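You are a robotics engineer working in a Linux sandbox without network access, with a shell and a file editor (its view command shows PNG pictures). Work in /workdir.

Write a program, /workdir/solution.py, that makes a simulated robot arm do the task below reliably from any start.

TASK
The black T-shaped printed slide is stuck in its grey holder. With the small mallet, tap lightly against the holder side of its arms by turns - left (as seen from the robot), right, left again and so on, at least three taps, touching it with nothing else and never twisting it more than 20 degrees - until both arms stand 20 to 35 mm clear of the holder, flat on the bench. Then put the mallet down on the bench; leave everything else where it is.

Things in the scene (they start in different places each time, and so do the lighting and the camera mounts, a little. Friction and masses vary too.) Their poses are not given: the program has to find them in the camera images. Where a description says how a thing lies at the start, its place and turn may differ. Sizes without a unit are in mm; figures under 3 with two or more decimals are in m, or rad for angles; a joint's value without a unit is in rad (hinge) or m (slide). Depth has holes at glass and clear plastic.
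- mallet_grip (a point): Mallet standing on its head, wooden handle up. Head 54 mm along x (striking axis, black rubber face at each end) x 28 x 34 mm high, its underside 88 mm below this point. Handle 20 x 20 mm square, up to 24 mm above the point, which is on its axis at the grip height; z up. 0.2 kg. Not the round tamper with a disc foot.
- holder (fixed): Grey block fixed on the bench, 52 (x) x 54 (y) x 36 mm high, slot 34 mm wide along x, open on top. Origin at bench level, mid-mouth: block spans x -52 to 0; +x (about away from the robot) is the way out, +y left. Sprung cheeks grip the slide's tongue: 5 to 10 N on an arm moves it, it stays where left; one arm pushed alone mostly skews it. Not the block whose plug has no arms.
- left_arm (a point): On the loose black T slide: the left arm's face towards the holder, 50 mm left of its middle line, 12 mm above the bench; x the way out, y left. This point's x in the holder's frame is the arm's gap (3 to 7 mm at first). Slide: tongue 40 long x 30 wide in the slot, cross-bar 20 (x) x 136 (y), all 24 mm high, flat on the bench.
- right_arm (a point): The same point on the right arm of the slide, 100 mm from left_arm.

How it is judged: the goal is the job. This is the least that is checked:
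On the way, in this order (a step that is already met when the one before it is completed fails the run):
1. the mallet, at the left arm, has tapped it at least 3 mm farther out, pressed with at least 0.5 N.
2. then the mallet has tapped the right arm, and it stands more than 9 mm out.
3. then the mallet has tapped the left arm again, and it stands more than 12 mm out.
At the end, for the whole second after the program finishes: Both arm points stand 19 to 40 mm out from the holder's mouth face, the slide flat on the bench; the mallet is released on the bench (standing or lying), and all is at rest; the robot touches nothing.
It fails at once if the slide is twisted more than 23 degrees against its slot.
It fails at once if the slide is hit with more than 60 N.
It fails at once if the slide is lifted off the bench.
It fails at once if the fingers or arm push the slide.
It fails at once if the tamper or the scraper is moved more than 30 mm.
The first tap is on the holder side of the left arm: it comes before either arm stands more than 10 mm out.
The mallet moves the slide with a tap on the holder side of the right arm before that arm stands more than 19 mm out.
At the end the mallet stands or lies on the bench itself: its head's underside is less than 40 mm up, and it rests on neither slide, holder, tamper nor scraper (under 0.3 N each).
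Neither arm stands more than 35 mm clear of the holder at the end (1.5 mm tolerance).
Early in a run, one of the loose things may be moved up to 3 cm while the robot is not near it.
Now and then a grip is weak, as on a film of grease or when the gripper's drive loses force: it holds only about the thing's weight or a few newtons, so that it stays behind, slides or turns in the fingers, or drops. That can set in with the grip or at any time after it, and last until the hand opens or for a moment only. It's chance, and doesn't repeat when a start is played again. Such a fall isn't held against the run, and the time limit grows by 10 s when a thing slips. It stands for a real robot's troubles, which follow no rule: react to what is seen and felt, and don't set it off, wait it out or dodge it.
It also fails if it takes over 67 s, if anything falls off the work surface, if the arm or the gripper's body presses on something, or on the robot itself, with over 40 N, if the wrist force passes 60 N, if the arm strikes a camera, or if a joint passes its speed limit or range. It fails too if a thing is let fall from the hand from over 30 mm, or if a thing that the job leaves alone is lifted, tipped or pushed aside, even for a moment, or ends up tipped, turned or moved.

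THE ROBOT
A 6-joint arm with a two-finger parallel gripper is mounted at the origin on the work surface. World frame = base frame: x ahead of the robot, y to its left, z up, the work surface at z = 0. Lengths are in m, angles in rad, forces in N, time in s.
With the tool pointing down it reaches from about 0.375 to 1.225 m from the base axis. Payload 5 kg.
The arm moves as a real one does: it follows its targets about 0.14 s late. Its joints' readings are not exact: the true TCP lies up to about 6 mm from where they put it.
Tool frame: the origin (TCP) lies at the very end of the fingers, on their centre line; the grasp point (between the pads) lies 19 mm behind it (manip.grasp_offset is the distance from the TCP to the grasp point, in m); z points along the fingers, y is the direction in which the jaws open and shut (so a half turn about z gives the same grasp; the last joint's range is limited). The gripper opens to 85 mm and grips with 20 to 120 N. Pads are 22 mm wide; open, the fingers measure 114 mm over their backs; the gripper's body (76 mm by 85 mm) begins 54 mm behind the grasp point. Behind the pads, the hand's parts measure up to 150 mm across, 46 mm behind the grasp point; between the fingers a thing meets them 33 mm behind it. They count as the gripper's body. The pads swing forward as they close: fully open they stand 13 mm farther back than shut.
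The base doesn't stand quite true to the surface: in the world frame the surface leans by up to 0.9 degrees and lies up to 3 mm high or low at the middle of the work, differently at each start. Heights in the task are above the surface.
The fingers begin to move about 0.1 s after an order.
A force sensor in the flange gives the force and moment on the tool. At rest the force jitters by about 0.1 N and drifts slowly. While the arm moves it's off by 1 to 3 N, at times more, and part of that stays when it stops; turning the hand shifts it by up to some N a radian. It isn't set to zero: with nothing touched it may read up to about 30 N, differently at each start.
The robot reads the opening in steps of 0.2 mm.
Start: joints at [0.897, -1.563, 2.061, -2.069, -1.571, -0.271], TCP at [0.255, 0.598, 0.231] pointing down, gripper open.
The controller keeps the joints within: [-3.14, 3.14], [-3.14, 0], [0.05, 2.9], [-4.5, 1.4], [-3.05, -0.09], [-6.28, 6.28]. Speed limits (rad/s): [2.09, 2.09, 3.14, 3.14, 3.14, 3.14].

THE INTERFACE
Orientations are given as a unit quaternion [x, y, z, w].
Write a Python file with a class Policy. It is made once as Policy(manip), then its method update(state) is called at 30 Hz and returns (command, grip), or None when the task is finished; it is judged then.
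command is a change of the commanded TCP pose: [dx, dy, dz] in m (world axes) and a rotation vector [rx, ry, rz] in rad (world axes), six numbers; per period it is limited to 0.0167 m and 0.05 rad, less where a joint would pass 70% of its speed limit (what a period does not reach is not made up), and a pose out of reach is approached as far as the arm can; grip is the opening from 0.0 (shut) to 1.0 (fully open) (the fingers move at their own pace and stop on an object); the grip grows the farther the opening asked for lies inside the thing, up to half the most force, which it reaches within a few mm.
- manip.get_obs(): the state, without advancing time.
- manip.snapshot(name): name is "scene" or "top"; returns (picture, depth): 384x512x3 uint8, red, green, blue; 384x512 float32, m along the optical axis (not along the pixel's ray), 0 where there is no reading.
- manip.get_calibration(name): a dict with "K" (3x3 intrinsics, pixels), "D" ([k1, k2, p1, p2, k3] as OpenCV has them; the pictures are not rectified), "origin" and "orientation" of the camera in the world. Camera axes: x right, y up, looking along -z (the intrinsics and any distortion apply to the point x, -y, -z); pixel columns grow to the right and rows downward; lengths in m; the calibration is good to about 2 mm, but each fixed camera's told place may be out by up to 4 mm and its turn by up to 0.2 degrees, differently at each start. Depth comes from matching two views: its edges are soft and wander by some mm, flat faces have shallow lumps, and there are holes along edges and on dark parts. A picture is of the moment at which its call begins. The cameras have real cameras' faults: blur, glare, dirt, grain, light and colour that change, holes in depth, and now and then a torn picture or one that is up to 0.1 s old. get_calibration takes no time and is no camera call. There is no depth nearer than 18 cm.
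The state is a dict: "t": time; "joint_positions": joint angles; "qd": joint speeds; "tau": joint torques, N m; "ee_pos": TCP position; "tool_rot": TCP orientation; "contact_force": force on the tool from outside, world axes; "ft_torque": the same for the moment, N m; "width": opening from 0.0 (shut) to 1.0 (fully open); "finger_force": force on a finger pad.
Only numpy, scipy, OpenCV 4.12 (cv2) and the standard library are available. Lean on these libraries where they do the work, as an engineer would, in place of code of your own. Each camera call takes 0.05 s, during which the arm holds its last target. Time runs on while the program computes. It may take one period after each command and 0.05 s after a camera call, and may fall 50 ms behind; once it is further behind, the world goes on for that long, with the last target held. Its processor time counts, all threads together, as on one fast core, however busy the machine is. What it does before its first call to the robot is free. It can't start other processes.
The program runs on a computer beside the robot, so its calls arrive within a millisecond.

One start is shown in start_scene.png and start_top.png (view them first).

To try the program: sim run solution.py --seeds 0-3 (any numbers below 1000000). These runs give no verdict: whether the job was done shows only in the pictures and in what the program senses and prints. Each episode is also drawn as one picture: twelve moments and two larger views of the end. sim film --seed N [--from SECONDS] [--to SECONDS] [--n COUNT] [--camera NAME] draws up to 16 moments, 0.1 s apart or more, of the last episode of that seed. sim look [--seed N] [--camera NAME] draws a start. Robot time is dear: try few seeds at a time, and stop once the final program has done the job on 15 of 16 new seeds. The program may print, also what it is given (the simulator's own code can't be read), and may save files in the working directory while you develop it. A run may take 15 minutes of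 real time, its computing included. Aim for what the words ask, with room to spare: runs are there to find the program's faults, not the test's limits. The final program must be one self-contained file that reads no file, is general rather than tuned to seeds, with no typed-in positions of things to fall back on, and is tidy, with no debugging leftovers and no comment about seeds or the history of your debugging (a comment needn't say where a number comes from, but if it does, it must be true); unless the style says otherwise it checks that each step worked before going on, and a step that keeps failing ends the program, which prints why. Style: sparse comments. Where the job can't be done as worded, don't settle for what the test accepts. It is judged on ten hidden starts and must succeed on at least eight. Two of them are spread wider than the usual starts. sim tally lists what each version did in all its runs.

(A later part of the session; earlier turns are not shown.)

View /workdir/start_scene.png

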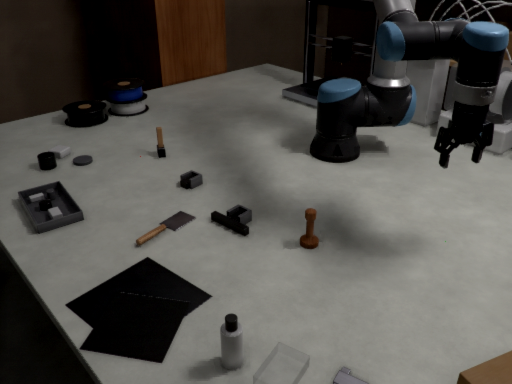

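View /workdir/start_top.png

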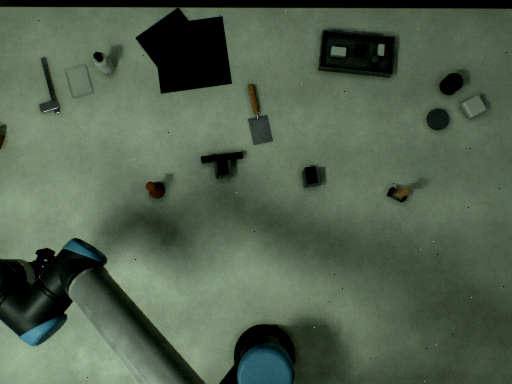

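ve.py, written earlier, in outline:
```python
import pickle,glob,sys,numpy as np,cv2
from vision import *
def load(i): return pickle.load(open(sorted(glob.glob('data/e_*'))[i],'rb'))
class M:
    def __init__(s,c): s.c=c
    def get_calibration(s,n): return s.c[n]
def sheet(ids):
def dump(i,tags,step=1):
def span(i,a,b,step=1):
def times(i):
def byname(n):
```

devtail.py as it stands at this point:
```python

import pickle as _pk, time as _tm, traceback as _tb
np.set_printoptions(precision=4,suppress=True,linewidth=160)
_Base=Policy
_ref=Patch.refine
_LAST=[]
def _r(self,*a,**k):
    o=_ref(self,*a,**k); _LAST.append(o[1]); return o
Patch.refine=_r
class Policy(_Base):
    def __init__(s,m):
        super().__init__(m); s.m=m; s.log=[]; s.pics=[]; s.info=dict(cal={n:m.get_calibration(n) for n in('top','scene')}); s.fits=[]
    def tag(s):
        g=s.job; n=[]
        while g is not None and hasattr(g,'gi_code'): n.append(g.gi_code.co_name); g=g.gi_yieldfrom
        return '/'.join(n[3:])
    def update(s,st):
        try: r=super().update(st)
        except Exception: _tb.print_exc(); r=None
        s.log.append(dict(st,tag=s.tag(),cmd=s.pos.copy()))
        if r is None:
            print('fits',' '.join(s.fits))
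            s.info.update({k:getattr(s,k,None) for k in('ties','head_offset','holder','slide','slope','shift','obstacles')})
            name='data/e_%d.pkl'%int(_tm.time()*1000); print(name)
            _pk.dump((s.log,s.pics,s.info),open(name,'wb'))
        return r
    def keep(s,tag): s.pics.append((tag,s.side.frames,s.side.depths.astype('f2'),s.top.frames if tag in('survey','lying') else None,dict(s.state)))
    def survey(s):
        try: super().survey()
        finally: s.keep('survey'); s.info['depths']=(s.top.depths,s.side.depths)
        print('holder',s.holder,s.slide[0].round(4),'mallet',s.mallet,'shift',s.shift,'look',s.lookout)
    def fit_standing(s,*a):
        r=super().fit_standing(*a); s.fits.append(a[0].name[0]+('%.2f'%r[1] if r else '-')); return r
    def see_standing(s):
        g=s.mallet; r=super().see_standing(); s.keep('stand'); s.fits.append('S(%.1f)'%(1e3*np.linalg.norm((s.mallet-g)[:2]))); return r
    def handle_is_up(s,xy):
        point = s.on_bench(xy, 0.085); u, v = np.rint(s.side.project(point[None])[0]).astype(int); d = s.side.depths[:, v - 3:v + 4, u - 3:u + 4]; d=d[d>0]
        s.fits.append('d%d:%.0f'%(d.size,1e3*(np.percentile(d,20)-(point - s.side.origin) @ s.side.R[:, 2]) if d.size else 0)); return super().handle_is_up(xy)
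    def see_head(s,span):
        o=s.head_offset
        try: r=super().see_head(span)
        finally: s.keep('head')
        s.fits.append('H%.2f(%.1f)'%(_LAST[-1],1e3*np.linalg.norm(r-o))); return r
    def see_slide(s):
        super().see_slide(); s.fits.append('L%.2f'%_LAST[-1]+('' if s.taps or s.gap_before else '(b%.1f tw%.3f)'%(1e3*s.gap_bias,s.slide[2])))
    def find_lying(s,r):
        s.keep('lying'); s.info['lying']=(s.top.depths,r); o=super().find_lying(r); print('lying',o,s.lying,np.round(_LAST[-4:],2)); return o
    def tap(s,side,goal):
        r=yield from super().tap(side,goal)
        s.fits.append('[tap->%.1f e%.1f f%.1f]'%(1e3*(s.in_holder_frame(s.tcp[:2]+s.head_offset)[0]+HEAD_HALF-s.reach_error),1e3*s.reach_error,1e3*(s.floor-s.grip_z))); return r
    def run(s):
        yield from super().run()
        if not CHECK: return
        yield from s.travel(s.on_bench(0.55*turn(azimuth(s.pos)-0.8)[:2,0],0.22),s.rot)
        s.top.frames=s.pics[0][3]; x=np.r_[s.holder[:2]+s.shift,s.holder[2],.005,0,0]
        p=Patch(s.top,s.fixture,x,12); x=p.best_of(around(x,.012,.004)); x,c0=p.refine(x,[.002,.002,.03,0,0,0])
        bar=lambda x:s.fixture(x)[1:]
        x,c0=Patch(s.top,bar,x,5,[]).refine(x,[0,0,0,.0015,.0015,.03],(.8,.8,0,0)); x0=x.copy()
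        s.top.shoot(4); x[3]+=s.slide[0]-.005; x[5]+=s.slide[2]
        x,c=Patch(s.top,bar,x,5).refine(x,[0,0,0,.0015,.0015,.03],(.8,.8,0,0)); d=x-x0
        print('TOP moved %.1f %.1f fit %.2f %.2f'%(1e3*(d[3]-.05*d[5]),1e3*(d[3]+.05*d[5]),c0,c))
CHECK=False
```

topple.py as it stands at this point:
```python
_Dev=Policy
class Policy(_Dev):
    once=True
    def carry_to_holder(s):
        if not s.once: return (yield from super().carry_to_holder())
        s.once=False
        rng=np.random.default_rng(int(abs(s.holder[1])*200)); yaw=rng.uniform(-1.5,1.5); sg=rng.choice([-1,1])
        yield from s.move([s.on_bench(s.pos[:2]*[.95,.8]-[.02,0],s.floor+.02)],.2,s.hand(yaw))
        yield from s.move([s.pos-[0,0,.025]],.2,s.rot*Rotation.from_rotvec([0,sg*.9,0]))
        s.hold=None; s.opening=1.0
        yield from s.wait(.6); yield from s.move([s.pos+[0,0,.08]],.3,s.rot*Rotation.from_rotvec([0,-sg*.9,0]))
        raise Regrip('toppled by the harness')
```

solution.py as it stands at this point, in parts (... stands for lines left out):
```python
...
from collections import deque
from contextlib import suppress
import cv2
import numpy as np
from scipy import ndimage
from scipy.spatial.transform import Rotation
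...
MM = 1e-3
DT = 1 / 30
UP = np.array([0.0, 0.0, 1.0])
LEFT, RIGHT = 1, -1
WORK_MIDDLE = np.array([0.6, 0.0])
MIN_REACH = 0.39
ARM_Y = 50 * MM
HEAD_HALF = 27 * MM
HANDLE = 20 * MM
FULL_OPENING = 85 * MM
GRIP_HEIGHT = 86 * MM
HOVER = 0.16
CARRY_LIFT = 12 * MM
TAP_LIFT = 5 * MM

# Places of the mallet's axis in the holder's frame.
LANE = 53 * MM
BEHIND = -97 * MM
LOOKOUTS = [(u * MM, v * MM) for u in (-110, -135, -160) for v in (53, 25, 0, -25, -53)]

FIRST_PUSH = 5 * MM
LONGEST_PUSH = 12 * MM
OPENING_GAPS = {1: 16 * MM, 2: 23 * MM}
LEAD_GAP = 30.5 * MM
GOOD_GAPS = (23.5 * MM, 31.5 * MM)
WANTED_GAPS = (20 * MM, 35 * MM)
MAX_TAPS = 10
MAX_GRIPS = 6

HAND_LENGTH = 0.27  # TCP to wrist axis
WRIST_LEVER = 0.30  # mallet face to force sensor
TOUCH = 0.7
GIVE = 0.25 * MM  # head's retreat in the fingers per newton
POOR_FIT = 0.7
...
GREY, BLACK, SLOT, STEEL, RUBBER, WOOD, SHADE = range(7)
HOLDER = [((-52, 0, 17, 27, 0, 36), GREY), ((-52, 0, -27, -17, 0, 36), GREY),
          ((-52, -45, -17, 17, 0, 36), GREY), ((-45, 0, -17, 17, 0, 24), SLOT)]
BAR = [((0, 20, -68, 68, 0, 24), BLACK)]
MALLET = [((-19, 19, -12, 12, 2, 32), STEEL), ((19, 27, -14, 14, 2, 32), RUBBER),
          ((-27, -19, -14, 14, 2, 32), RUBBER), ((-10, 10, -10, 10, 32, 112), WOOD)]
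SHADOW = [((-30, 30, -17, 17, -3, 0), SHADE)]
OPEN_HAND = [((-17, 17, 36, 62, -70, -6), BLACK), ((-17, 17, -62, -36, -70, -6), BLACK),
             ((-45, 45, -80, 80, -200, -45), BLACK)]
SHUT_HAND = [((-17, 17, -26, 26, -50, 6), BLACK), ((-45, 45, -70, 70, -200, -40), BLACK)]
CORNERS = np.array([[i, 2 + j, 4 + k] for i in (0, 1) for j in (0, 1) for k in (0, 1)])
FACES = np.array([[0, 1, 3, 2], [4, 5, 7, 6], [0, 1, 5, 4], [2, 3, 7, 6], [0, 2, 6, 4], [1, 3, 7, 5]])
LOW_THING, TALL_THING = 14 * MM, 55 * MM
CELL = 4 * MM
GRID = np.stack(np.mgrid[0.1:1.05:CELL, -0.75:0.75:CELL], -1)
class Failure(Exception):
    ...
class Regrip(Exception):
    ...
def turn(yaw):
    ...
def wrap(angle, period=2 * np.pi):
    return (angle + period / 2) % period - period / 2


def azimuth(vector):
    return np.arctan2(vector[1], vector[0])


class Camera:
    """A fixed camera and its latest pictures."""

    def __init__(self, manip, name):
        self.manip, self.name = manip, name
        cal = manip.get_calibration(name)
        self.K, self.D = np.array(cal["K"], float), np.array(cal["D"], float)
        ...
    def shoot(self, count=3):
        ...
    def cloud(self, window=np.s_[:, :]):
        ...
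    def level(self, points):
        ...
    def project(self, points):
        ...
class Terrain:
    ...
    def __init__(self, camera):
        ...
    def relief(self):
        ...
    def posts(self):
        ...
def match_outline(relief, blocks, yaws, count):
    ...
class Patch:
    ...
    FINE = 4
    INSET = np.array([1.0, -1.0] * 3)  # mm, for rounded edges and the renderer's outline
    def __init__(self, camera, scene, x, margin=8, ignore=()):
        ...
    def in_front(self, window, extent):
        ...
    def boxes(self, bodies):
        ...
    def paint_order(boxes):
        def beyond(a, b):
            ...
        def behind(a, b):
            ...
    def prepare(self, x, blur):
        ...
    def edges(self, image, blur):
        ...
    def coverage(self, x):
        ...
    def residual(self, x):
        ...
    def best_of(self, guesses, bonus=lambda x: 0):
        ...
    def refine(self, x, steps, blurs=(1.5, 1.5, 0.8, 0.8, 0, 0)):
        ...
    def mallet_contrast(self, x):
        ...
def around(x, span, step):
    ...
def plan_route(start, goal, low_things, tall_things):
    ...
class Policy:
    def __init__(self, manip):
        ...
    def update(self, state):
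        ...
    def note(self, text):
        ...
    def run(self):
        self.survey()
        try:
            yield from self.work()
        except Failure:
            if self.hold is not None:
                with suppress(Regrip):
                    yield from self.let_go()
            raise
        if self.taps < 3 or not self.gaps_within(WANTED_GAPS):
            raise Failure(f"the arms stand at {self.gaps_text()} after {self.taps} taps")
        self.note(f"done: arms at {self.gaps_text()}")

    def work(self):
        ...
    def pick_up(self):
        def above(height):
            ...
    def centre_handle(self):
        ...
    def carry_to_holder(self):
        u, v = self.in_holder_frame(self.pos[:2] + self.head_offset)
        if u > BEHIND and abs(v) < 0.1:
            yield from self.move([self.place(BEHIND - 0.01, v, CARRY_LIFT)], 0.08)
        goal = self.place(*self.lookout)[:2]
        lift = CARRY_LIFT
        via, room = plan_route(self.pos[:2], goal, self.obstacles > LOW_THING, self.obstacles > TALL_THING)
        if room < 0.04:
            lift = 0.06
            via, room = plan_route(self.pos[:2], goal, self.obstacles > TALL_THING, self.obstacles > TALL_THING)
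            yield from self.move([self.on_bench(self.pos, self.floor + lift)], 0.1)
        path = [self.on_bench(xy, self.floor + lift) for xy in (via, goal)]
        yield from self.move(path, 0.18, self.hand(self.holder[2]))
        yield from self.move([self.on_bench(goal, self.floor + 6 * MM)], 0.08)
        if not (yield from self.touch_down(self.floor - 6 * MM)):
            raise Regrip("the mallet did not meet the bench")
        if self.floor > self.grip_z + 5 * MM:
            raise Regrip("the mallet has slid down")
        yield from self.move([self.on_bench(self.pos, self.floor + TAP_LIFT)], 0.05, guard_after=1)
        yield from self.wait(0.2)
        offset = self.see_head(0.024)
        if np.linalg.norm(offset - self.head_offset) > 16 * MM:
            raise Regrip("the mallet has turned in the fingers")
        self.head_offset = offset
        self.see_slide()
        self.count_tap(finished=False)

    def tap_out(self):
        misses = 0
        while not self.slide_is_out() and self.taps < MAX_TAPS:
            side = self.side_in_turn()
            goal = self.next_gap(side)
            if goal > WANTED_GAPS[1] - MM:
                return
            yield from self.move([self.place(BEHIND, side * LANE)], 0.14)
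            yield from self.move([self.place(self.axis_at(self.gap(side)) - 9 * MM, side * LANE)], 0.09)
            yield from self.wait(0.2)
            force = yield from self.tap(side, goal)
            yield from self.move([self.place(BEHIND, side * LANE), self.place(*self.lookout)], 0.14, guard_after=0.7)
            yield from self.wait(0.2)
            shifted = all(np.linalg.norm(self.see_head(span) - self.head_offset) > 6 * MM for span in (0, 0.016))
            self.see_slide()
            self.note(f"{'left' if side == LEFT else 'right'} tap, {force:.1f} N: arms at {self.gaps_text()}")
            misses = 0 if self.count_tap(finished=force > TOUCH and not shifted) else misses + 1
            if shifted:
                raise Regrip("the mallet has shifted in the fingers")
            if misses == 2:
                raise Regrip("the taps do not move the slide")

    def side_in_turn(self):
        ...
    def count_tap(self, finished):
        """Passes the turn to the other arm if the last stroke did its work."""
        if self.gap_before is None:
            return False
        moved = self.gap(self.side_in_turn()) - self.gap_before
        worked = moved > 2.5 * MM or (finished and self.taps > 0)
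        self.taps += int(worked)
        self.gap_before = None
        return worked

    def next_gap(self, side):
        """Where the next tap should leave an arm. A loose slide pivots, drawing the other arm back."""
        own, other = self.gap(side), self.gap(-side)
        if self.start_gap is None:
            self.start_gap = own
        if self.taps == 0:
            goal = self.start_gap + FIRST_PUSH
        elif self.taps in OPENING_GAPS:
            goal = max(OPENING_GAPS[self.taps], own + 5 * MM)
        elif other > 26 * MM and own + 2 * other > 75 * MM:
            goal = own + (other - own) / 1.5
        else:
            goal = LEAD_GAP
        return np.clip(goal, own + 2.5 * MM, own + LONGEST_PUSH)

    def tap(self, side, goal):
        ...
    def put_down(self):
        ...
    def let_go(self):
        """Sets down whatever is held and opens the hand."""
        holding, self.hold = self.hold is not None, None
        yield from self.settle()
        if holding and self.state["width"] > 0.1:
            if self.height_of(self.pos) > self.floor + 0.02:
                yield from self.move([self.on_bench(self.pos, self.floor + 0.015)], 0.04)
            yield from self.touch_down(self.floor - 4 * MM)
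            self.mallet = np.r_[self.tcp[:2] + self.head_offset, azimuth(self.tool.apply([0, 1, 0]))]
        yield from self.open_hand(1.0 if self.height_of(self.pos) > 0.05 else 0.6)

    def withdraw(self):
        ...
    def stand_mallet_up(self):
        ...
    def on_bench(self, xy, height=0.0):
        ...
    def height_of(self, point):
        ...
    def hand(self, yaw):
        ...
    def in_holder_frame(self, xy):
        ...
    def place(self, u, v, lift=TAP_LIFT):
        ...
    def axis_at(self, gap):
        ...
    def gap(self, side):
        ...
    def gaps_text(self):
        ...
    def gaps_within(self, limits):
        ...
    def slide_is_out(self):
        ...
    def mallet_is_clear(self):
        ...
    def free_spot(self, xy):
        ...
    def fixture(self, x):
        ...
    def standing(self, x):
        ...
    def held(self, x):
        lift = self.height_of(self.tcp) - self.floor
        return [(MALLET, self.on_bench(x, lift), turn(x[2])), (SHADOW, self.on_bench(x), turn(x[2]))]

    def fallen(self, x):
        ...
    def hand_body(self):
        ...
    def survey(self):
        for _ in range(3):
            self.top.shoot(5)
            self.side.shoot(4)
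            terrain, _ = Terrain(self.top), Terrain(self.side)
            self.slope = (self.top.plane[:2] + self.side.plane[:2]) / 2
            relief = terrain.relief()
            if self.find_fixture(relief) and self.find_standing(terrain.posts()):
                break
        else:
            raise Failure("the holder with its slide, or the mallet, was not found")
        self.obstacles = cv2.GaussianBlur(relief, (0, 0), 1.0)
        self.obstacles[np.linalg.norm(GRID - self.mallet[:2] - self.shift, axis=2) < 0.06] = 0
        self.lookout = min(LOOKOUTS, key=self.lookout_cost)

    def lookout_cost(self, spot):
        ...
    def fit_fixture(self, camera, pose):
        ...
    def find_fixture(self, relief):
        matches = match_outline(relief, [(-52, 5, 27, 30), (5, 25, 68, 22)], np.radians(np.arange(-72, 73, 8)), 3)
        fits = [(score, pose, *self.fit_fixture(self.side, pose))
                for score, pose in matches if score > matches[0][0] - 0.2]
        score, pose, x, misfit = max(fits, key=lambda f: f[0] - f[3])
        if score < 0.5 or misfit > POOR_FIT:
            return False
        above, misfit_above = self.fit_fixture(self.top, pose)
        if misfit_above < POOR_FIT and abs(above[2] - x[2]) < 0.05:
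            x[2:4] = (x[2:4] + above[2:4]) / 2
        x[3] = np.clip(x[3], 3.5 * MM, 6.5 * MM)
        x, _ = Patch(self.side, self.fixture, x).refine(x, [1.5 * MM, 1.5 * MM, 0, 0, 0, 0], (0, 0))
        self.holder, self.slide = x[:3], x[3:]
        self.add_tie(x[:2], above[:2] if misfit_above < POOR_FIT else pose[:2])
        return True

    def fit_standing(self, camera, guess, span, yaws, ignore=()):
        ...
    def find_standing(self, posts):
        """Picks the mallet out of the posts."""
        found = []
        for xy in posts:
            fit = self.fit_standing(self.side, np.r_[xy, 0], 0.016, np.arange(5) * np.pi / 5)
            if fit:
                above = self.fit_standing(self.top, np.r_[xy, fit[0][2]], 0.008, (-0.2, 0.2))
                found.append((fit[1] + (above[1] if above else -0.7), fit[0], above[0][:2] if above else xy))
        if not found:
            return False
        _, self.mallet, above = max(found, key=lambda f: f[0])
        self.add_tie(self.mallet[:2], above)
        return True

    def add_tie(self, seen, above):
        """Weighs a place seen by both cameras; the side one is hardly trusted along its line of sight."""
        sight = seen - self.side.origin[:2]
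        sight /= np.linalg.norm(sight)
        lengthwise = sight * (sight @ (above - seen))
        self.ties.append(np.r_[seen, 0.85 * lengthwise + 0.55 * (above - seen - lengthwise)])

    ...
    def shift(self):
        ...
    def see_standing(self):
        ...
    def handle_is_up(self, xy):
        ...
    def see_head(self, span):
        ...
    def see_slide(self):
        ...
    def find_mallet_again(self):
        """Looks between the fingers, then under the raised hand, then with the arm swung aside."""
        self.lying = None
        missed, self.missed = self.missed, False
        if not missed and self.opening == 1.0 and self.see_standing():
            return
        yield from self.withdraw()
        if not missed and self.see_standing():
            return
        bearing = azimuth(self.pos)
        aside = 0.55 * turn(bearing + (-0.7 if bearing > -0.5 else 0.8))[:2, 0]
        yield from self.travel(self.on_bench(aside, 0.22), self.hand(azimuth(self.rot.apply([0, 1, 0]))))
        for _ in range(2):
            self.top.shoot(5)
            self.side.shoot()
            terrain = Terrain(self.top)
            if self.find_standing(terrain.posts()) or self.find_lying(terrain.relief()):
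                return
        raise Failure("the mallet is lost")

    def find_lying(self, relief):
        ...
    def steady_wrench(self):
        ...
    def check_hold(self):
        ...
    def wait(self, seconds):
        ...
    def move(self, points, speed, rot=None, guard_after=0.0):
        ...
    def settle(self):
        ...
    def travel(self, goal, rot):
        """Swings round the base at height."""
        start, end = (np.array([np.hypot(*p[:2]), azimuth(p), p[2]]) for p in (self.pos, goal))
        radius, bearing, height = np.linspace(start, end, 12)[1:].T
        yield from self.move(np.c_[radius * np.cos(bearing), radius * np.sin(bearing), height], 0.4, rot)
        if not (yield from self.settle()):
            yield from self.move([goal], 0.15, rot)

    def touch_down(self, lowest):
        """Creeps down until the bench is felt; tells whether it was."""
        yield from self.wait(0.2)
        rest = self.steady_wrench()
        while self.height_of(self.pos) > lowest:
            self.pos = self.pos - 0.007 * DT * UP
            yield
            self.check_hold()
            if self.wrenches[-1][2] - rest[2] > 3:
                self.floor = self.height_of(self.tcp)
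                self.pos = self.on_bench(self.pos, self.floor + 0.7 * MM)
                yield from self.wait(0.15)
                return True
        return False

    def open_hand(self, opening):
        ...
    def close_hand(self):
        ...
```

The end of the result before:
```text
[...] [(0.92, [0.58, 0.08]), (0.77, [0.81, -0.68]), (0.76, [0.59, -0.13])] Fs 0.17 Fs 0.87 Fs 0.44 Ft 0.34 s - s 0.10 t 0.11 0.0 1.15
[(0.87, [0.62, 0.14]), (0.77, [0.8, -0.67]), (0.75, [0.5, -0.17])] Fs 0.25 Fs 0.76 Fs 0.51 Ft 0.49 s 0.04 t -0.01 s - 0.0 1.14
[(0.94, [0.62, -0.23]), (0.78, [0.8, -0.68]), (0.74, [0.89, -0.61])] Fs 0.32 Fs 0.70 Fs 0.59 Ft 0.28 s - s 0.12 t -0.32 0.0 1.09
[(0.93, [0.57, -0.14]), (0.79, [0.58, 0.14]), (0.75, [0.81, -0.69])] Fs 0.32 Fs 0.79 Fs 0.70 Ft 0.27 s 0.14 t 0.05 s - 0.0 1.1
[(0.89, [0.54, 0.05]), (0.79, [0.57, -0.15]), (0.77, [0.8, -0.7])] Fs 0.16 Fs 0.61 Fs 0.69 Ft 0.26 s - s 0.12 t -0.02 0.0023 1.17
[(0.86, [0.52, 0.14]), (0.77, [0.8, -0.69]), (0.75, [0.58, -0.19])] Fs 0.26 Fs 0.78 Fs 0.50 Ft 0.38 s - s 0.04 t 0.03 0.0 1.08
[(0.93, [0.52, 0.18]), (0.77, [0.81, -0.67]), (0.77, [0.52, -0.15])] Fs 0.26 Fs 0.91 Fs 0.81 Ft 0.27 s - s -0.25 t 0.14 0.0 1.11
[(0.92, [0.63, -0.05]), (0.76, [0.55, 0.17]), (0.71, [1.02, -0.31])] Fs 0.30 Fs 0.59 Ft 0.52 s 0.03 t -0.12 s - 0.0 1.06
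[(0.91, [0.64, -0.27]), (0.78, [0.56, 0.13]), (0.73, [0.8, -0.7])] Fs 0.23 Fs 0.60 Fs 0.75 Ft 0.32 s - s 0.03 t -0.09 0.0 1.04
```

```bash
cd /workdir; cat solution.py devtail.py > dev.py; sim run dev.py --seeds 14,16,17,20-24 | cut -c1-800
```

```text
seed 14: ran (43.69 s, 2.54 s of it while the program computed)
  peaks (forces smoothed over 0.04 s; joint_speed as a share of its limit): {'wrist_N': 9.89, 'joint_speed': 0.29}
  printed:
    holder [ 0.6377 -0.0435  0.2509] 0.004 mallet [ 0.5963 -0.3033 -0.2598] shift [-0.0049 -0.0061] look (-0.11, 0.053)
      8.7 s  starting the grip anew: the grip has given way
     21.1 s  left tap, 3.4 N: arms at 9.0 and 8.4 mm
     26.1 s  right tap, 3.5 N: arms at 15.5 and 15.2 mm
     29.8 s  left tap, 3.2 N: arms at 23.8 and 16.7 mm
     35.1 s  right tap, 2.7 N: arms at 17.0 and 29.2 mm
     38.9 s  left tap, 0.9 N: arms at 25.5 and 24.9 mm
     42.1 s  done: arms at 25.6 and 24.8 mm
    fits s0.02 t-0.09 s- s0.03 s0.03 d51:31 S(21.6) s-0.05 d64:28 S(1.2) H0.19(7.1) s-0.02 s-0.02 d75:28 S(4.4) H0.18(4.7) H0.35(0.7) L0.36(b0.1 tw0.004) [tap->9.1 e-1.2 f-1.8] H0.39(2.2) L0.31 [tap->16.1 e-1.2 f-1.8] H0.33(2.2) L0.34 [tap->23.1 e-1.2 f-1.8] H0.34(2.0) L0.32 [tap->28.8 e-1.2 f-1.8] H0.40(1.4) L0.36 [tap->24.9 e-1.2 f-1.8] H0.34(1.4) L0.34 s-0.04 d79:2 S(2.4) L0.33
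    data/e_1799222340333.pkl
seed 16: ran (44.61 s, 2.14 s of it while the program computed)
  peaks (forces smoothed over 0.04 s; joint_speed as a share of its limit): {'wrist_N': 18.76, 'joint_speed': 0.41}
  printed:
    holder [ 0.6464 -0.2501 -0.1162] 0.0046 mallet [ 0.3876 -0.2851  1.1867] shift [-0.0063 -0.0132] look (-0.11, 0.053)
     16.7 s  left tap, 4.8 N: arms at 8.3 and 8.4 mm
     21.7 s  right tap, 4.4 N: arms at 12.3 and 14.6 mm
     25.5 s  left tap, 4.0 N: arms at 22.7 and 16.1 mm
     30.8 s  right tap, 3.9 N: arms at 20.3 and 27.0 mm
     34.8 s  left tap, 2.8 N: arms at 30.1 and 21.7 mm
     40.0 s  right tap, 1.7 N: arms at 27.7 and 25.7 mm
     43.1 s  done: arms at 27.7 and 25.7 mm
    fits s- s0.03 t-0.09 s0.01 s0.02 d49:24 S(15.6) s-0.05 d114:-43 S(0.4) H0.11(2.1) H0.23(6.8) L0.24(b0.2 tw0.001) [tap->10.1 e-0.5 f0.6] H0.24(1.1) L0.24 [tap->16.4 e-0.5 f0.6] H0.24(0.5) L0.23 [tap->23.2 e-0.5 f0.6] H0.24(0.9) L0.21 [tap->28.4 e-0.5 f0.6] H0.24(0.5) L0.22 [tap->30.7 e-0.5 f0.6] H0.23(0.8) L0.21 [tap->27.0 e-0.5 f0.6] H0.24(0.8) L0.20 s-0.10 d61:7 S(2.0) L0.19
    data/e_1799222340939.pkl
seed 17: ran (46.43 s, 2.48 s of it while the program computed)
  peaks (forces smoothed over 0.04 s; joint_speed as a share of its limit): {'wrist_N': 19.3, 'joint_speed': 0.37}
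  printed:
    holder [ 0.5297  0.1765 -0.0951] 0.0035 mallet [ 0.4708 -0.2491  0.633 ] shift [0.0006 0.0108] look (-0.11, 0.025)
     10.3 s  starting the grip anew: the grip has given way
     24.0 s  left tap, 4.4 N: arms at 6.9 and 6.7 mm
     28.7 s  right tap, 4.1 N: arms at 14.0 and 15.2 mm
     32.7 s  left tap, 3.9 N: arms at 22.3 and 17.5 mm
     37.7 s  right tap, 3.5 N: arms at 18.8 and 29.6 mm
     41.7 s  left tap, 1.2 N: arms at 26.0 and 26.7 mm
     44.9 s  done: arms at 26.7 and 27.1 mm
    fits s- s-0.24 t0.14 s-0.05 s0.08 d46:6 S(10.8) s-0.04 d114:-62 S(0.1) H0.38(5.4) s0.12 s0.13 d117:0 S(11.7) H0.12(1.4) H0.26(2.9) L0.34(b-0.2 tw0.005) [tap->8.8 e-1.7 f-0.6] H0.28(0.7) L0.35 [tap->16.2 e-1.7 f-0.6] H0.28(0.0) L0.36 [tap->23.2 e-1.7 f-0.6] H0.32(0.0) L0.39 [tap->29.5 e-1.7 f-0.6] H0.34(0.2) L0.31 [tap->25.9 e-1.7 f-0.6] H0.27(0.0) L0.39 s0.07 d109:0 S(1.5) L0.33
    data/e_1799222341938.pkl
seed 20: ran (40.35 s, 2.03 s of it while the program computed)
  peaks (forces smoothed over 0.04 s; joint_speed as a share of its limit): {'wrist_N': 15.31, 'joint_speed': 0.35}
  printed:
    holder [ 0.5768 -0.1351  0.0153] 0.0059 mallet [ 0.3483 -0.4195  1.6804] shift [ 0.0004 -0.0023] look (-0.11, 0.053)
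     17.9 s  left tap, 4.3 N: arms at 10.4 and 9.2 mm
     22.8 s  right tap, 3.9 N: arms at 14.3 and 13.0 mm
     26.5 s  left tap, 3.8 N: arms at 22.7 and 17.2 mm
     31.8 s  right tap, 3.5 N: arms at 20.2 and 27.7 mm
     35.6 s  left tap, 0.9 N: arms at 24.0 and 25.3 mm
     38.7 s  done: arms at 24.2 and 25.6 mm
    fits s- s-0.10 t-0.19 s- s-0.08 d81:-4 S(24.6) s-0.08 d95:-4 S(0.3) H0.27(5.2) H0.28(6.4) L0.24(b0.3 tw-0.007) [tap->11.8 e-2.6 f-0.1] H0.29(0.2) L0.25 [tap->15.9 e-2.6 f-0.1] H0.29(0.4) L0.25 [tap->23.2 e-2.6 f-0.1] H0.29(0.2) L0.26 [tap->29.5 e-2.6 f-0.1] H0.29(0.3) L0.26 [tap->25.1 e-2.6 f-0.1] H0.29(1.0) L0.24 s-0.10 d109:-14 S(1.4) L0.24
    data/e_1799222334204.pkl
seed 21: stopped at 67.00 s: out of time (67.0 s, 4.09 s of it while the program computed)
  peaks (forces smoothed over 0.04 s; joint_speed as a share of its limit): {'wrist_N': 17.69, 'joint_speed': 0.31}
  printed:
    holder [ 0.5526  0.0892 -0.288 ] 0.0065 mallet [ 0.4984 -0.3571  0.1598] shift [0.0049 0.0056] look (-0.11, 0.053)
     19.5 s  left tap, 4.7 N: arms at 8.3 and 8.4 mm
     23.6 s  left tap, 3.7 N: arms at 9.4 and 9.4 mm
     23.6 s  starting the grip anew: the taps do not move the slide
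     34.7 s  left tap, 4.6 N: arms at 11.2 and 11.2 mm
     38.5 s  left tap, 4.4 N: arms at 12.9 and 12.8 mm
     38.5 s  starting the grip anew: the taps do not move the slide
     42.6 s  starting the grip anew: the grip has given way
     52.7 s  left tap, 3.9 N: arms at 14.2 and 14.3 mm
     56.5 s  left tap, 3.7 N: arms at 15.2 and 15.1 mm
     56.5 s  starting the grip anew: the taps do not move the slide
seed 22: ran (38.34 s, 1.62 s of it while the program computed)
  peaks (forces smoothed over 0.04 s; joint_speed as a share of its limit): {'wrist_N': 10.39, 'joint_speed': 0.3}
  printed:
    holder [ 0.6087 -0.1413  0.1029] 0.0048 mallet [0.4525 0.3917 2.5302] shift [ 0.0006 -0.0037] look (-0.11, 0.053)
     15.8 s  left tap, 5.0 N: arms at 9.3 and 8.8 mm
     20.9 s  right tap, 4.7 N: arms at 13.9 and 15.7 mm
     24.6 s  left tap, 4.5 N: arms at 22.8 and 18.0 mm
     29.9 s  right tap, 4.0 N: arms at 21.2 and 29.8 mm
     33.7 s  left tap, 1.4 N: arms at 27.4 and 27.3 mm
     36.8 s  done: arms at 27.4 and 27.3 mm
    fits s-0.04 t-0.19 s- s-0.05 d102:6 S(0.0) s-0.05 d93:2 S(0.3) H0.18(4.3) H0.16(7.1) L0.17(b0.6 tw-0.000) [tap->10.5 e-1.5 f-0.4] H0.18(0.1) L0.17 [tap->16.5 e-1.5 f-0.4] H0.19(0.2) L0.17 [tap->23.3 e-1.5 f-0.4] H0.19(0.7) L0.16 [tap->30.2 e-1.5 f-0.4] H0.18(0.5) L0.16 [tap->26.8 e-1.5 f-0.4] H0.18(0.1) L0.16 s0.04 d103:10 S(1.8) L0.16
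    data/e_1799222385023.pkl
seed 23: ran (37.1 s, 2.35 s of it while the program computed)
  peaks (forces smoothed over 0.04 s; joint_speed as a share of its limit): {'wrist_N': 9.28, 'joint_speed': 0.24}
  printed:
    holder [ 0.5997  0.2473 -0.2776] 0.0065 mallet [ 0.5409  0.4582 -0.2681] shift [ 0.0058 -0.0005] look (-0.11, 0.053)
     14.4 s  left tap, 4.4 N: arms at 9.2 and 9.5 mm
     19.5 s  right tap, 4.4 N: arms at 14.1 and 15.0 mm
     23.3 s  left tap, 4.4 N: arms at 22.6 and 18.1 mm
     28.6 s  right tap, 3.9 N: arms at 20.6 and 29.5 mm
     32.4 s  left tap, 1.1 N: arms at 26.3 and 27.1 mm
     35.5 s  done: arms at 26.3 and 27.2 mm
    fits s0.05 t-0.10 s- s- s0.07 d122:-16 S(23.9) s0.02 d133:-15 S(0.7) H0.24(2.0) H0.29(0.7) L0.23(b-0.1 tw0.004) [tap->11.8 e-2.2 f-0.9] H0.28(0.2) L0.22 [tap->16.5 e-2.2 f-0.9] H0.28(0.3) L0.22 [tap->23.4 e-2.2 f-0.9] H0.28(0.1) L0.24 [tap->30.2 e-2.2 f-0.9] H0.28(0.1) L0.25 [tap->26.3 e-2.2 f-0.9] H0.28(0.3) L0.22 s0.03 d136:-14 S(0.6) L0.20
    data/e_1799222384270.pkl
seed 24: ran (40.73 s, 2.08 s of it while the program computed)
  peaks (forces smoothed over 0.04 s; joint_speed as a share of its limit): {'wrist_N': 14.9, 'joint_speed': 0.31}
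  printed:
    holder [ 0.5193 -0.1013  0.0029] 0.0065 mallet [ 0.4526 -0.4096  1.8173] shift [0.0009 0.0092] look (-0.11, 0.053)
     18.0 s  left tap, 4.7 N: arms at 10.6 and 10.8 mm
     23.0 s  right tap, 4.3 N: arms at 13.8 and 16.3 mm
     26.8 s  left tap, 4.4 N: arms at 23.1 and 19.3 mm
     32.1 s  right tap, 3.9 N: arms at 20.5 and 31.3 mm
     36.0 s  left tap, 1.5 N: arms at 27.7 and 27.8 mm
     39.1 s  done: arms at 27.5 and 27.6 mm
    fits s0.19 t-0.06 s- s0.18 s0.19 d69:12 S(30.3) s0.18 d44:7 S(0.1) H0.14(5.8) H0.14(12.3) L0.22(b0.2 tw0.006) [tap->11.8 e-0.5 f-2.0] H0.15(0.5) L0.22 [tap->16.4 e-0.5 f-2.0] H0.15(0.3) L0.22 [tap->23.3 e-0.5 f-2.0] H0.15(0.7) L0.23 [tap->30.7 e-0.5 f-2.0] H0.16(0.3) L0.22 [tap->27.6 e-0.5 f-2.0] H0.15(0.7) L0.23 s0.17 d90:-2 S(0.8) L0.22
    data/e_1799222385441.pkl
seed 14 drawn, picture: /workdir/pics/film_47_14.png
seed 16 drawn, picture: /workdir/pics/film_47_16.png
seed 17 drawn, picture: /workdir/pics/film_47_17.png
seed 20 drawn, picture: /workdir/pics/film_47_20.png
seed 21 drawn, picture: /workdir/pics/film_47_21.png
seed 22 drawn, picture: /workdir/pics/film_47_22.png
seed 23 drawn, picture: /workdir/pics/film_47_23.png
seed 24 drawn, picture: /workdir/pics/film_47_24.png
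8 run
```

```bash
cd /workdir; python3 -c "
from ve import *
for n in ('384270','340939','385441'):
  log,pics,info=load(byname(n)); R=turn(info['holder'][2]); k=[i for i,l in enumerate(log) if l['tag'].endswith('tap')][0]
  r=np.mean([l['ft_torque'] for l in log[k-3:k+1]],0); p0=log[k]['ee_pos']
  print(n,' '.join('%.1f:%.1f/%.1f'%((l['ee_pos']-p0)@R[:,0]*1e3,(l['ft_torque']-r)@R[:,1]/.3,(l['ft_torque']-r)@R[:,0]/.3) for l in log[k+10:k+40]), log[k]['width']*85)
"
```

```text
384270 4.7:0.1/0.0 5.4:0.1/0.0 6.1:0.2/-0.0 6.8:0.1/-0.0 7.6:1.6/-0.3 8.2:3.3/-0.7 8.8:3.7/-1.2 9.5:4.0/-1.7 10.2:4.4/-2.2 10.8:4.4/-1.9 11.5:4.2/-2.0 11.9:4.1/-2.1 12.3:4.2/-2.1 12.5:4.2/-2.0 12.6:4.3/-1.9 12.6:4.3/-2.0 12.7:4.2/-2.0 12.7:4.3/-2.0 12.7:4.3/-2.0 12.7:3.8/-1.9 12.6:3.0/-1.6 12.3:1.8/-0.9 11.9:0.9/-0.2 11.0:0.2/0.4 9.5:-0.5/0.0 7.4:-0.4/-0.0 4.6:-0.3/-0.0 1.3:-0.3/0.0 -2.5:-0.1/0.0 -6.6:-0.0/0.0 19.107084309133487
340939 4.7:0.1/-0.0 5.4:0.1/-0.0 6.2:0.1/0.0 6.9:0.0/0.0 7.6:0.1/-0.0 8.4:0.1/0.0 9.1:0.1/-0.0 9.8:3.6/0.0 10.4:4.4/-0.5 11.1:4.8/-0.9 11.8:4.7/-1.5 12.5:4.5/-1.8 13.2:4.2/-1.9 13.7:4.2/-1.8 14.1:4.2/-1.9 14.3:4.3/-2.0 14.5:4.4/-2.0 14.5:4.4/-2.0 14.6:4.4/-2.0 14.6:4.2/-2.0 14.5:3.0/-2.1 14.3:2.4/-1.3 13.7:1.0/-0.3 12.8:-0.4/-0.0 11.3:-0.5/0.0 9.1:-0.6/-0.0 6.3:-0.5/-0.0 3.0:-0.3/0.0 -0.8:-0.3/-0.0 -4.9:-0.1/0.0 19.342974238875875
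385441 4.7:0.1/0.0 5.4:0.1/0.1 6.2:0.1/0.0 6.9:0.1/0.0 7.6:0.1/0.0 8.3:0.1/0.0 9.1:0.7/0.1 9.7:3.2/-0.5 10.4:4.7/-0.8 11.0:4.6/-1.5 11.7:4.4/-1.7 12.5:4.3/-1.8 13.2:4.0/-1.7 13.7:3.9/-1.8 14.1:3.9/-1.8 14.3:4.0/-1.8 14.4:4.0/-1.9 14.5:4.0/-1.9 14.6:4.0/-1.9 14.6:3.5/-1.9 14.4:2.5/-1.5 14.0:0.7/-0.1 13.3:-0.4/-0.0 11.9:-0.5/0.0 9.7:-0.4/0.0 7.0:-0.4/0.0 3.7:-0.3/0.0 -0.1:-0.1/-0.0 -4.2:-0.1/0.0 -8.4:-0.0/0.0 19.107084309133487
```

```bash
cd /workdir; python3 - <<'E'
s=open('solution.py').read()
def rep(a,b):
    global s
    assert a in s,a
    s=s.replace(a,b)
rep("FIRST_PUSH = 5 * MM","FIRST_PUSH = 6.3 * MM")
rep("worked = moved > 2.5 * MM or (finished and self.taps > 0)","worked = finished or moved > 2.5 * MM")
rep("np.clip(goal, own + 2.5 * MM,","np.clip(goal, own + 3 * MM,")
rep("max(OPENING_GAPS[self.taps], own + 5 * MM)","max(OPENING_GAPS[self.taps], own + 6 * MM)")
rep("OPENING_GAPS = {1: 16 * MM, 2: 23 * MM}","OPENING_GAPS = {1: 17 * MM, 2: 24 * MM}")
rep('"the taps do not move the slide"','"the strokes miss the slide"')
open('solution.py','w').write(s)
E
cat > faults.py <<'E'
_Dev=Policy
class Policy(_Dev):
    armed=True; hack=0
    def survey(s):
        super().survey(); s.mode={-1:'edge',0:'tap',1:'cross',2:'carry'}[int(np.digitize(s.holder[1],[-.2,-.13,.15]))-1]; print('MODE',s.mode)
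        if s.mode=='edge':
            for t in s.ties: t[2:]+=.011*turn(s.mallet[2])[:2,1]*np.sign(s.shift@turn(s.mallet[2])[:2,1])*.5
    def update(s,st):
        r=super().update(st)
        if r is None or not hasattr(s,'lookout'): return r
        tag=s.tag()
        if s.armed and s.hold is not None:
            u,v=s.in_holder_frame(s.tcp[:2])
            if (s.mode=='tap' and s.taps==1 and tag.endswith('tap') and u>-.014) or (s.mode=='cross' and s.taps==3 and v<0) or (s.mode=='carry' and 'carry' in tag and np.abs(st['qd']).max()>.25):
                s.armed=False; s.hack=8; print('DROP',st['t'],tag)
        if s.hack: s.hack-=1; return r[0],.4
        return r
E
cat solution.py devtail.py faults.py > dev.py; sim run dev.py --seeds 16,22,21,23 | cut -c1-900
```

```text
seed 16: ran (44.72 s, 2.15 s of it while the program computed)
  peaks (forces smoothed over 0.04 s; joint_speed as a share of its limit): {'wrist_N': 16.81, 'joint_speed': 0.41}
  printed:
    holder [ 0.6464 -0.2501 -0.1162] 0.0046 mallet [ 0.3876 -0.2851  1.1867] shift [-0.0063 -0.0132] look (-0.11, 0.053)
    MODE edge
     16.7 s  left tap, 4.7 N: arms at 9.4 and 9.7 mm
     21.8 s  right tap, 4.4 N: arms at 13.1 and 15.5 mm
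     25.6 s  left tap, 3.9 N: arms at 23.4 and 14.4 mm
     31.0 s  right tap, 3.7 N: arms at 20.8 and 24.9 mm
     34.9 s  left tap, 2.7 N: arms at 29.9 and 20.2 mm
     40.1 s  right tap, 1.5 N: arms at 27.2 and 24.8 mm
     43.2 s  done: arms at 27.2 and 24.8 mm
    fits s- s0.03 t-0.09 s0.01 s0.01 d36:20 S(15.4) s-0.07 d129:-40 S(0.4) H0.14(4.6) H0.24(12.7) L0.24(b0.2 tw0.000) [tap->11.4 e-1.2 f0.5] H0.23(0.5) L0.25 [tap->17.4 e-1.2 f0.5] H0.23(1.4) L0.23 [tap->24.3 e-1.2 f0.5] H0.23(0.3) L0.21 [tap->26.8 e-1.2 f0.5] H0.23(1.5) L0.21 [tap->30.7 e-1.2 f0.5] H0.23(1.2) L0.20 [tap->26.5 e-1.2 f0.5] H0.23(1.5) L0.20 s-0.08 d83:4 S(2.2) L0.19
    data/e_1799222502014.pkl
seed 22: ran (50.6 s, 2.2 s of it while the program computed)
  peaks (forces smoothed over 0.04 s; joint_speed as a share of its limit): {'wrist_N': 13.2, 'joint_speed': 0.3}
  printed:
    holder [ 0.6087 -0.1413  0.1029] 0.0048 mallet [0.4525 0.3917 2.5302] shift [ 0.0006 -0.0037] look (-0.11, 0.053)
    MODE tap
     16.1 s  left tap, 4.9 N: arms at 10.3 and 10.0 mm
    DROP 18.925 tap_out/tap/tap
     19.1 s  starting the grip anew: the grip has given way
     33.1 s  right tap, 4.4 N: arms at 13.5 and 18.6 mm
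     36.9 s  left tap, 2.7 N: arms at 23.7 and 14.5 mm
     42.1 s  right tap, 4.1 N: arms at 21.1 and 27.0 mm
     45.9 s  left tap, 1.6 N: arms at 26.1 and 24.7 mm
     49.0 s  done: arms at 26.5 and 24.9 mm
    fits s-0.04 t-0.19 s- s-0.05 d104:4 S(0.0) s-0.05 d89:2 S(1.4) H0.18(5.5) H0.15(6.7) L0.16(b0.5 tw-0.000) [tap->11.8 e-1.4 f-0.3] H0.19(0.7) L0.17 s0.06 s0.06 d81:9 S(6.1) H0.41(9.3) H0.16(3.6) L0.16 [tap->18.9 e-1.4 f-0.6] H0.15(0.4) L0.17 [tap->24.2 e-1.4 f-0.6] H0.15(0.6) L0.17 [tap->26.8 e-1.4 f-0.6] H0.15(0.6) L0.16 [tap->25.0 e-1.4 f-0.6] H0.15(1.0) L0.16 s0.04 d112:7 S(1.4) L0.16
    data/e_1799222508605.pkl
seed 21: ran (56.56 s, 2.81 s of it while the program computed)
  peaks (forces smoothed over 0.04 s; joint_speed as a share of its limit): {'wrist_N': 17.16, 'joint_speed': 0.31}
  printed:
    holder [ 0.5526  0.0892 -0.288 ] 0.0065 mallet [ 0.4984 -0.3571  0.1598] shift [0.0049 0.0056] look (-0.11, 0.053)
    MODE cross
     19.3 s  left tap, 4.5 N: arms at 9.6 and 9.6 mm
     24.4 s  right tap, 4.8 N: arms at 14.9 and 17.0 mm
     28.1 s  left tap, 4.0 N: arms at 22.5 and 15.7 mm
    DROP 29.1167 tap_out/move
     29.2 s  starting the grip anew: the grip has given way
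     36.6 s  starting the grip anew: the grip has given way
     48.1 s  right tap, 4.0 N: arms at 22.8 and 27.3 mm
     51.8 s  left tap, 1.1 N: arms at 25.0 and 25.9 mm
     55.0 s  done: arms at 25.3 and 25.5 mm
    fits s0.14 t-0.08 s- s- s0.16 d75:3 S(30.2) s0.11 d118:6 S(0.6) H0.12(4.7) H0.31(1.9) L0.32(b0.1 tw0.001) [tap->13.2 e-2.6 f-2.0] H0.34(0.1) L0.31 [tap->17.5 e-2.6 f-2.0] H0.35(0.2) L0.30 [tap->24.1 e-2.6 f-2.0] H0.35(0.2) L0.31 s-0.10 d94:-11 S(0.4) H0.24(5.6) H0.33(2.0) L0.31 s-0.18 s-0.16 d109:-11 S(3.4) H0.21(5.4) H0.34(2.1) L0.31 [tap->27.8 e-2.6 f-0.2] H0.33(0.3) L0.28 [tap->25.4 e-2.6 f-0.2] H0.33(0.1) L0.29 s-0.14 d115:-11 S(2.6) L0.30
    data/e_1799222515257.pkl
seed 23: ran (41.4 s, 2.32 s of it while the program computed)
  peaks (forces smoothed over 0.04 s; joint_speed as a share of its limit): {'wrist_N': 10.9, 'joint_speed': 0.24}
  printed:
    holder [ 0.5998  0.2473 -0.2772] 0.0064 mallet [ 0.5404  0.4578 -0.2529] shift [ 0.0063 -0.0003] look (-0.11, 0.053)
    MODE carry
    DROP 7.85 carry_to_holder/move
      8.0 s  starting the grip anew: the grip has given way
     18.6 s  left tap, 4.6 N: arms at 10.7 and 11.1 mm
     23.7 s  right tap, 4.0 N: arms at 15.3 and 16.0 mm
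     27.5 s  left tap, 4.5 N: arms at 23.7 and 19.0 mm
     32.9 s  right tap, 3.8 N: arms at 20.1 and 30.0 mm
     36.7 s  left tap, 1.3 N: arms at 26.7 and 27.3 mm
     39.8 s  done: arms at 26.7 and 27.3 mm
    fits s0.05 t-0.10 s- s- s0.07 d137:-14 S(23.9) s0.02 d119:-15 S(0.5) H0.23(1.8) s0.06 d94:-13 S(1.0) H0.21(2.2) H0.29(0.3) L0.22(b-0.3 tw0.002) [tap->13.0 e-1.8 f-0.6] H0.29(0.1) L0.21 [tap->17.6 e-1.8 f-0.6] H0.29(0.7) L0.23 [tap->24.4 e-1.8 f-0.6] H0.28(0.0) L0.23 [tap->30.7 e-1.8 f-0.6] H0.28(0.8) L0.25 [tap->26.6 e-1.8 f-0.6] H0.29(1.0) L0.22 s0.02 d117:-14 S(0.3) L0.20
    data/e_1799222498889.pkl
seed 16 drawn, picture: /workdir/pics/film_51_16.png
seed 21 drawn, picture: /workdir/pics/film_51_21.png
seed 22 drawn, picture: /workdir/pics/film_51_22.png
seed 23 drawn, picture: /workdir/pics/film_51_23.png
4 run
```

```bash
cd /workdir; python3 - <<'E'
s=open('solution.py').read()
def rep(a,b):
    global s
    assert a in s,a
    s=s.replace(a,b)
rep('''        return [(MALLET, self.on_bench(x, lift), turn(x[2])), (SHADOW, self.on_bench(x), turn(x[2]))]
''','''        shadow = [(SHADOW, self.on_bench(x), turn(x[2]))] if lift > 2 * MM else []
        return [(MALLET, self.on_bench(x, lift), turn(x[2]))] + shadow
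''')
rep('''        yield from self.move([self.on_bench(goal, self.floor + 6 * MM)], 0.08)
''','''        yield from self.move([self.on_bench(goal, self.floor + CARRY_LIFT)], 0.03)
''')
rep("self.floor + 0.015)], 0.04)","self.floor + 0.015)], 0.02)")
rep("0.007 * DT * UP","0.008 * DT * UP")
rep("        self.survey()\n","        yield from self.survey()\n")
rep('''        for _ in range(3):
            self.top.shoot(5)
            self.side.shoot(4)
''','''        for attempt in range(3):
            if attempt == 1:  # the arm itself may be hiding something
                yield from self.swing_aside(-1.0)
            self.top.shoot(5)
            self.side.shoot(4)
''')
rep('''        aside = 0.55 * turn(bearing + (-0.7 if bearing > -0.5 else 0.8))[:2, 0]
        yield from self.travel(self.on_bench(aside, 0.22), self.hand(azimuth(self.rot.apply([0, 1, 0]))))
''','''        yield from self.swing_aside(bearing - 0.7 if bearing > -0.4 else bearing + 0.8)
''')
rep('''    def touch_down(self''','''    def swing_aside(self, bearing):
        yield from self.travel(self.on_bench(0.55 * turn(bearing)[:2, 0], 0.22), self.hand(jaw_yaw(self.rot)))

    def touch_down(self''')
rep('''class Camera:''','''def jaw_yaw(rot):
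    return azimuth(rot.apply([0, 1, 0]))


class Camera:''')
import re
s=re.sub(r"azimuth\((self\.tool|self\.rot|upright)\.apply\(\[0, 1, 0\]\)\)",r"jaw_yaw(\1)",s)
rep("        self.add_tie(x[:2], above[:2] if misfit_above < POOR_FIT else pose[:2])","        self.ties = [self.tie(x[:2], above[:2] if misfit_above < POOR_FIT else pose[:2])]")
rep('''        self.add_tie(self.mallet[:2], above)
''','''        tie = self.tie(self.mallet[:2], above)
        plausible = np.linalg.norm(tie[2:] - self.ties[0][2:]) < 18 * MM
        self.ties[1:] = [tie] if plausible else []
''')
rep('''    def add_tie(self, seen, above):
        """Weighs a place seen by both cameras; the side one is hardly trusted along its line of sight."""''','''    def tie(self, seen, above):
        """A place seen by both cameras, and its correction: the side one is poor along its line of sight."""''')
rep("        self.ties.append(np.r_[seen, 0.85 * lengthwise + 0.55 * (above - seen - lengthwise)])","        return np.r_[seen, 0.8 * lengthwise + 0.55 * (above - seen - lengthwise)]")
open('solution.py','w').write(s)
s=open('devtail.py').read()
s=s.replace("try: super().survey()","try: yield from super().survey()")
open('devtail.py','w').write(s)
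s=open('topple.py').read()
s=s.replace("        yield from s.move([s.on_bench(s.pos[:2]*[.95,.8]-[.02,0],s.floor+.02)],.2,s.hand(yaw))","        yield from s.move([s.on_bench(s.pos[:2]*[.95,.8]-[.02,0],s.floor+.02)],.2,s.hand(azimuth(s.pos)+.3))")
s=s.replace("        if not s.once: return","        if not s.once or s.holder[1]<-.1: return")
s+='''    first=True
    def find_standing(s,posts):
        if s.first and s.holder[1]<-.1: s.first=False; return False
        r=super().find_standing(posts)
        if s.holder[1]<-.1:
            for t in s.ties: t[2:]+=.007*turn(s.mallet[2])[:2,1]*np.sign(s.shift@turn(s.mallet[2])[:2,1])
        return r
    def close_hand(s):
        yield from super().close_hand(); print('width',round(s.state['width']*85,1))
'''
open('topple.py','w').write(s)
E
cat solution.py devtail.py topple.py > dev.py; sim run dev.py --seeds 16,12,15 | cut -c1-900
```

```text
seed 16: ran (59.49 s, 2.67 s of it while the program computed)
  peaks (forces smoothed over 0.04 s; joint_speed as a share of its limit): {'wrist_N': 20.17, 'joint_speed': 0.42}
  printed:
    holder [ 0.6455 -0.251  -0.114 ] 0.0052 mallet [ 0.381  -0.3011  1.1734] shift [-0.0126 -0.0107] look (-0.11, 0.053)
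    width 19.1
     15.9 s  starting the grip anew: the mallet has turned in the fingers
    width 19.1
     27.5 s  left tap, 4.7 N: arms at 9.3 and 9.1 mm
     32.6 s  right tap, 4.6 N: arms at 13.7 and 14.3 mm
     36.4 s  left tap, 3.9 N: arms at 22.8 and 12.2 mm
     41.9 s  right tap, 3.4 N: arms at 16.4 and 23.4 mm
     45.8 s  left tap, 3.0 N: arms at 28.3 and 17.3 mm
     51.4 s  right tap, 2.6 N: arms at 22.2 and 28.5 mm
     55.2 s  left tap, 1.3 N: arms at 25.8 and 26.4 mm
     57.9 s  done: arms at 25.9 and 26.7 mm
    fits s- s0.04 t-0.06 s0.01 d77:25 S(1.7) s-0.07 d129:-47 S(0.3) H0.16(0.2) H0.27(16.5) s-0.15 s-0.14 d71:6 S(17.4) H0.23(11.6) H0.23(0.1) L0.24(b0.5 tw-0.001) [tap->12.1 e-0.3 f-0.3] H0.23(0.7) L0.25 [tap->17.4 e-0.3 f-0.3] H0.24(0.1) L0.22 [tap->24.3 e-0.3 f-0.3] H0.24(2.2) L0.22 [tap->24.6 e-0.3 f-0.3] H0.23(0.5) L0.22 [tap->28.6 e-0.3 f-0.3] H0.25(1.9) L0.20 [tap->29.6 e-0.3 f-0.3] H0.22(1.7) L0.20 [tap->26.0 e-0.3 f-0.3] H0.21(1.7) L0.21 s-0.12 d77:7 S(1.2) L0.21
    data/e_1799222624017.pkl
seed 12: ran (42.79 s, 2.09 s of it while the program computed)
  peaks (forces smoothed over 0.04 s; joint_speed as a share of its limit): {'wrist_N': 22.91, 'joint_speed': 0.43}
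  printed:
    holder [ 0.617  -0.2349 -0.2315] 0.0056 mallet [ 0.3703 -0.2932  1.0135] shift [-0.0056  0.005 ] look (-0.11, 0.053)
    width 19.1
     20.2 s  left tap, 4.5 N: arms at 10.5 and 10.3 mm
     25.3 s  right tap, 4.2 N: arms at 13.8 and 16.4 mm
     29.0 s  left tap, 3.9 N: arms at 23.4 and 15.8 mm
     34.3 s  right tap, 4.0 N: arms at 22.8 and 27.1 mm
     38.2 s  left tap, 1.5 N: arms at 25.7 and 26.1 mm
     41.2 s  done: arms at 25.5 and 25.8 mm
    fits s- s0.13 t-0.08 s0.10 d86:21 S(1.1) s0.02 d66:-43 S(1.0) H0.10(0.5) H0.30(9.6) L0.32(b-0.1 tw-0.001) [tap->12.5 e-0.3 f-0.1] H0.28(1.9) L0.31 [tap->17.4 e-0.3 f-0.1] H0.27(1.6) L0.28 [tap->24.3 e-0.3 f-0.1] H0.28(1.9) L0.31 [tap->28.1 e-0.3 f-0.1] H0.27(1.5) L0.31 [tap->25.9 e-0.3 f-0.1] H0.28(1.3) L0.31 s-0.03 d86:12 S(0.9) L0.32
    data/e_1799222603144.pkl
seed 15: stopped at 61.98 s: the program stopped with an error, or used up its computing time (61.98 s, 3.78 s of it while the program computed)
  peaks (forces smoothed over 0.04 s; joint_speed as a share of its limit): {'wrist_N': 21.0, 'joint_speed': 0.45}
  printed:
    Traceback (most recent call last):
      File "/workdir/dev.py", line 994, in update
        _pk.dump((s.log,s.pics,s.info),open(name,'wb'))
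        ~~~~~~~~^^^^^^^^^^^^^^^^^^^^^^^^^^^^^^^^^^^^^^^
    OSError: [Errno 27] File too large
    holder [ 0.5212  0.1478 -0.321 ] 0.0065 mallet [0.3992 0.4212 0.5141] shift [-0.0082 -0.0057] look (-0.11, 0.053)
    width 19.3
     11.2 s  starting the grip anew: toppled by the harness
    lying True [0.3123 0.347  5.8064 0.014 ] [0.31 0.66 0.85 0.88]
    width 18.4
    width 19.1
     40.7 s  left tap, 4.1 N: arms at 11.6 and 11.6 mm
     45.8 s  right tap, 4.0 N: arms at 15.0 and 17.1 mm
     49.6 s  left tap, 3.7 N: arms at 23.5 and 17.5 mm
     55.0 s  right tap, 3.3 N: arms at 17.5 and 29.0 mm
     58.8 s  left tap, 1.1 N: arms at 24.5 and 26.0 mm
     61.8 s  done: arms at 24.9 and 26.3 mm
    fits s- s0.04 t0.03 s0.03 d84:15 S(0.8) s-0.19 s-0.16 d62:-54 S(0.6) H0.22(0.3) s- s- S(0.0) s- s- S(0.0) s- s0.09 s0.09 d69:21 S(4.3) s-0.11 d104:-54 S(0.5) H0.20(0.6) H0.25(5.3) L0.28(b0.3 tw0.004) [tap->12.9 e1.3 f-0.1] H0.27(0.4) L0.28 [tap->17.9 e1.3 f-0.1] H0.27(0.7) L0.28 [tap->24.2 e1.3 f-0.1] H0.27(0.4) L0.26 [tap->29.6 e1.3 f-0.1] H0.28(0.6) L0.30 [tap->25.0 e1.3 f-0.1] H0.27(0.5) L0.29 s-0.02 d140:16 S(1.4) L0.28
    data/e_1799222619247.pkl
seed 12 drawn, picture: /workdir/pics/film_54_12.png
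seed 15 drawn, picture: /workdir/pics/film_54_15.png
seed 16 drawn, picture: /workdir/pics/film_54_16.png
3 run
```

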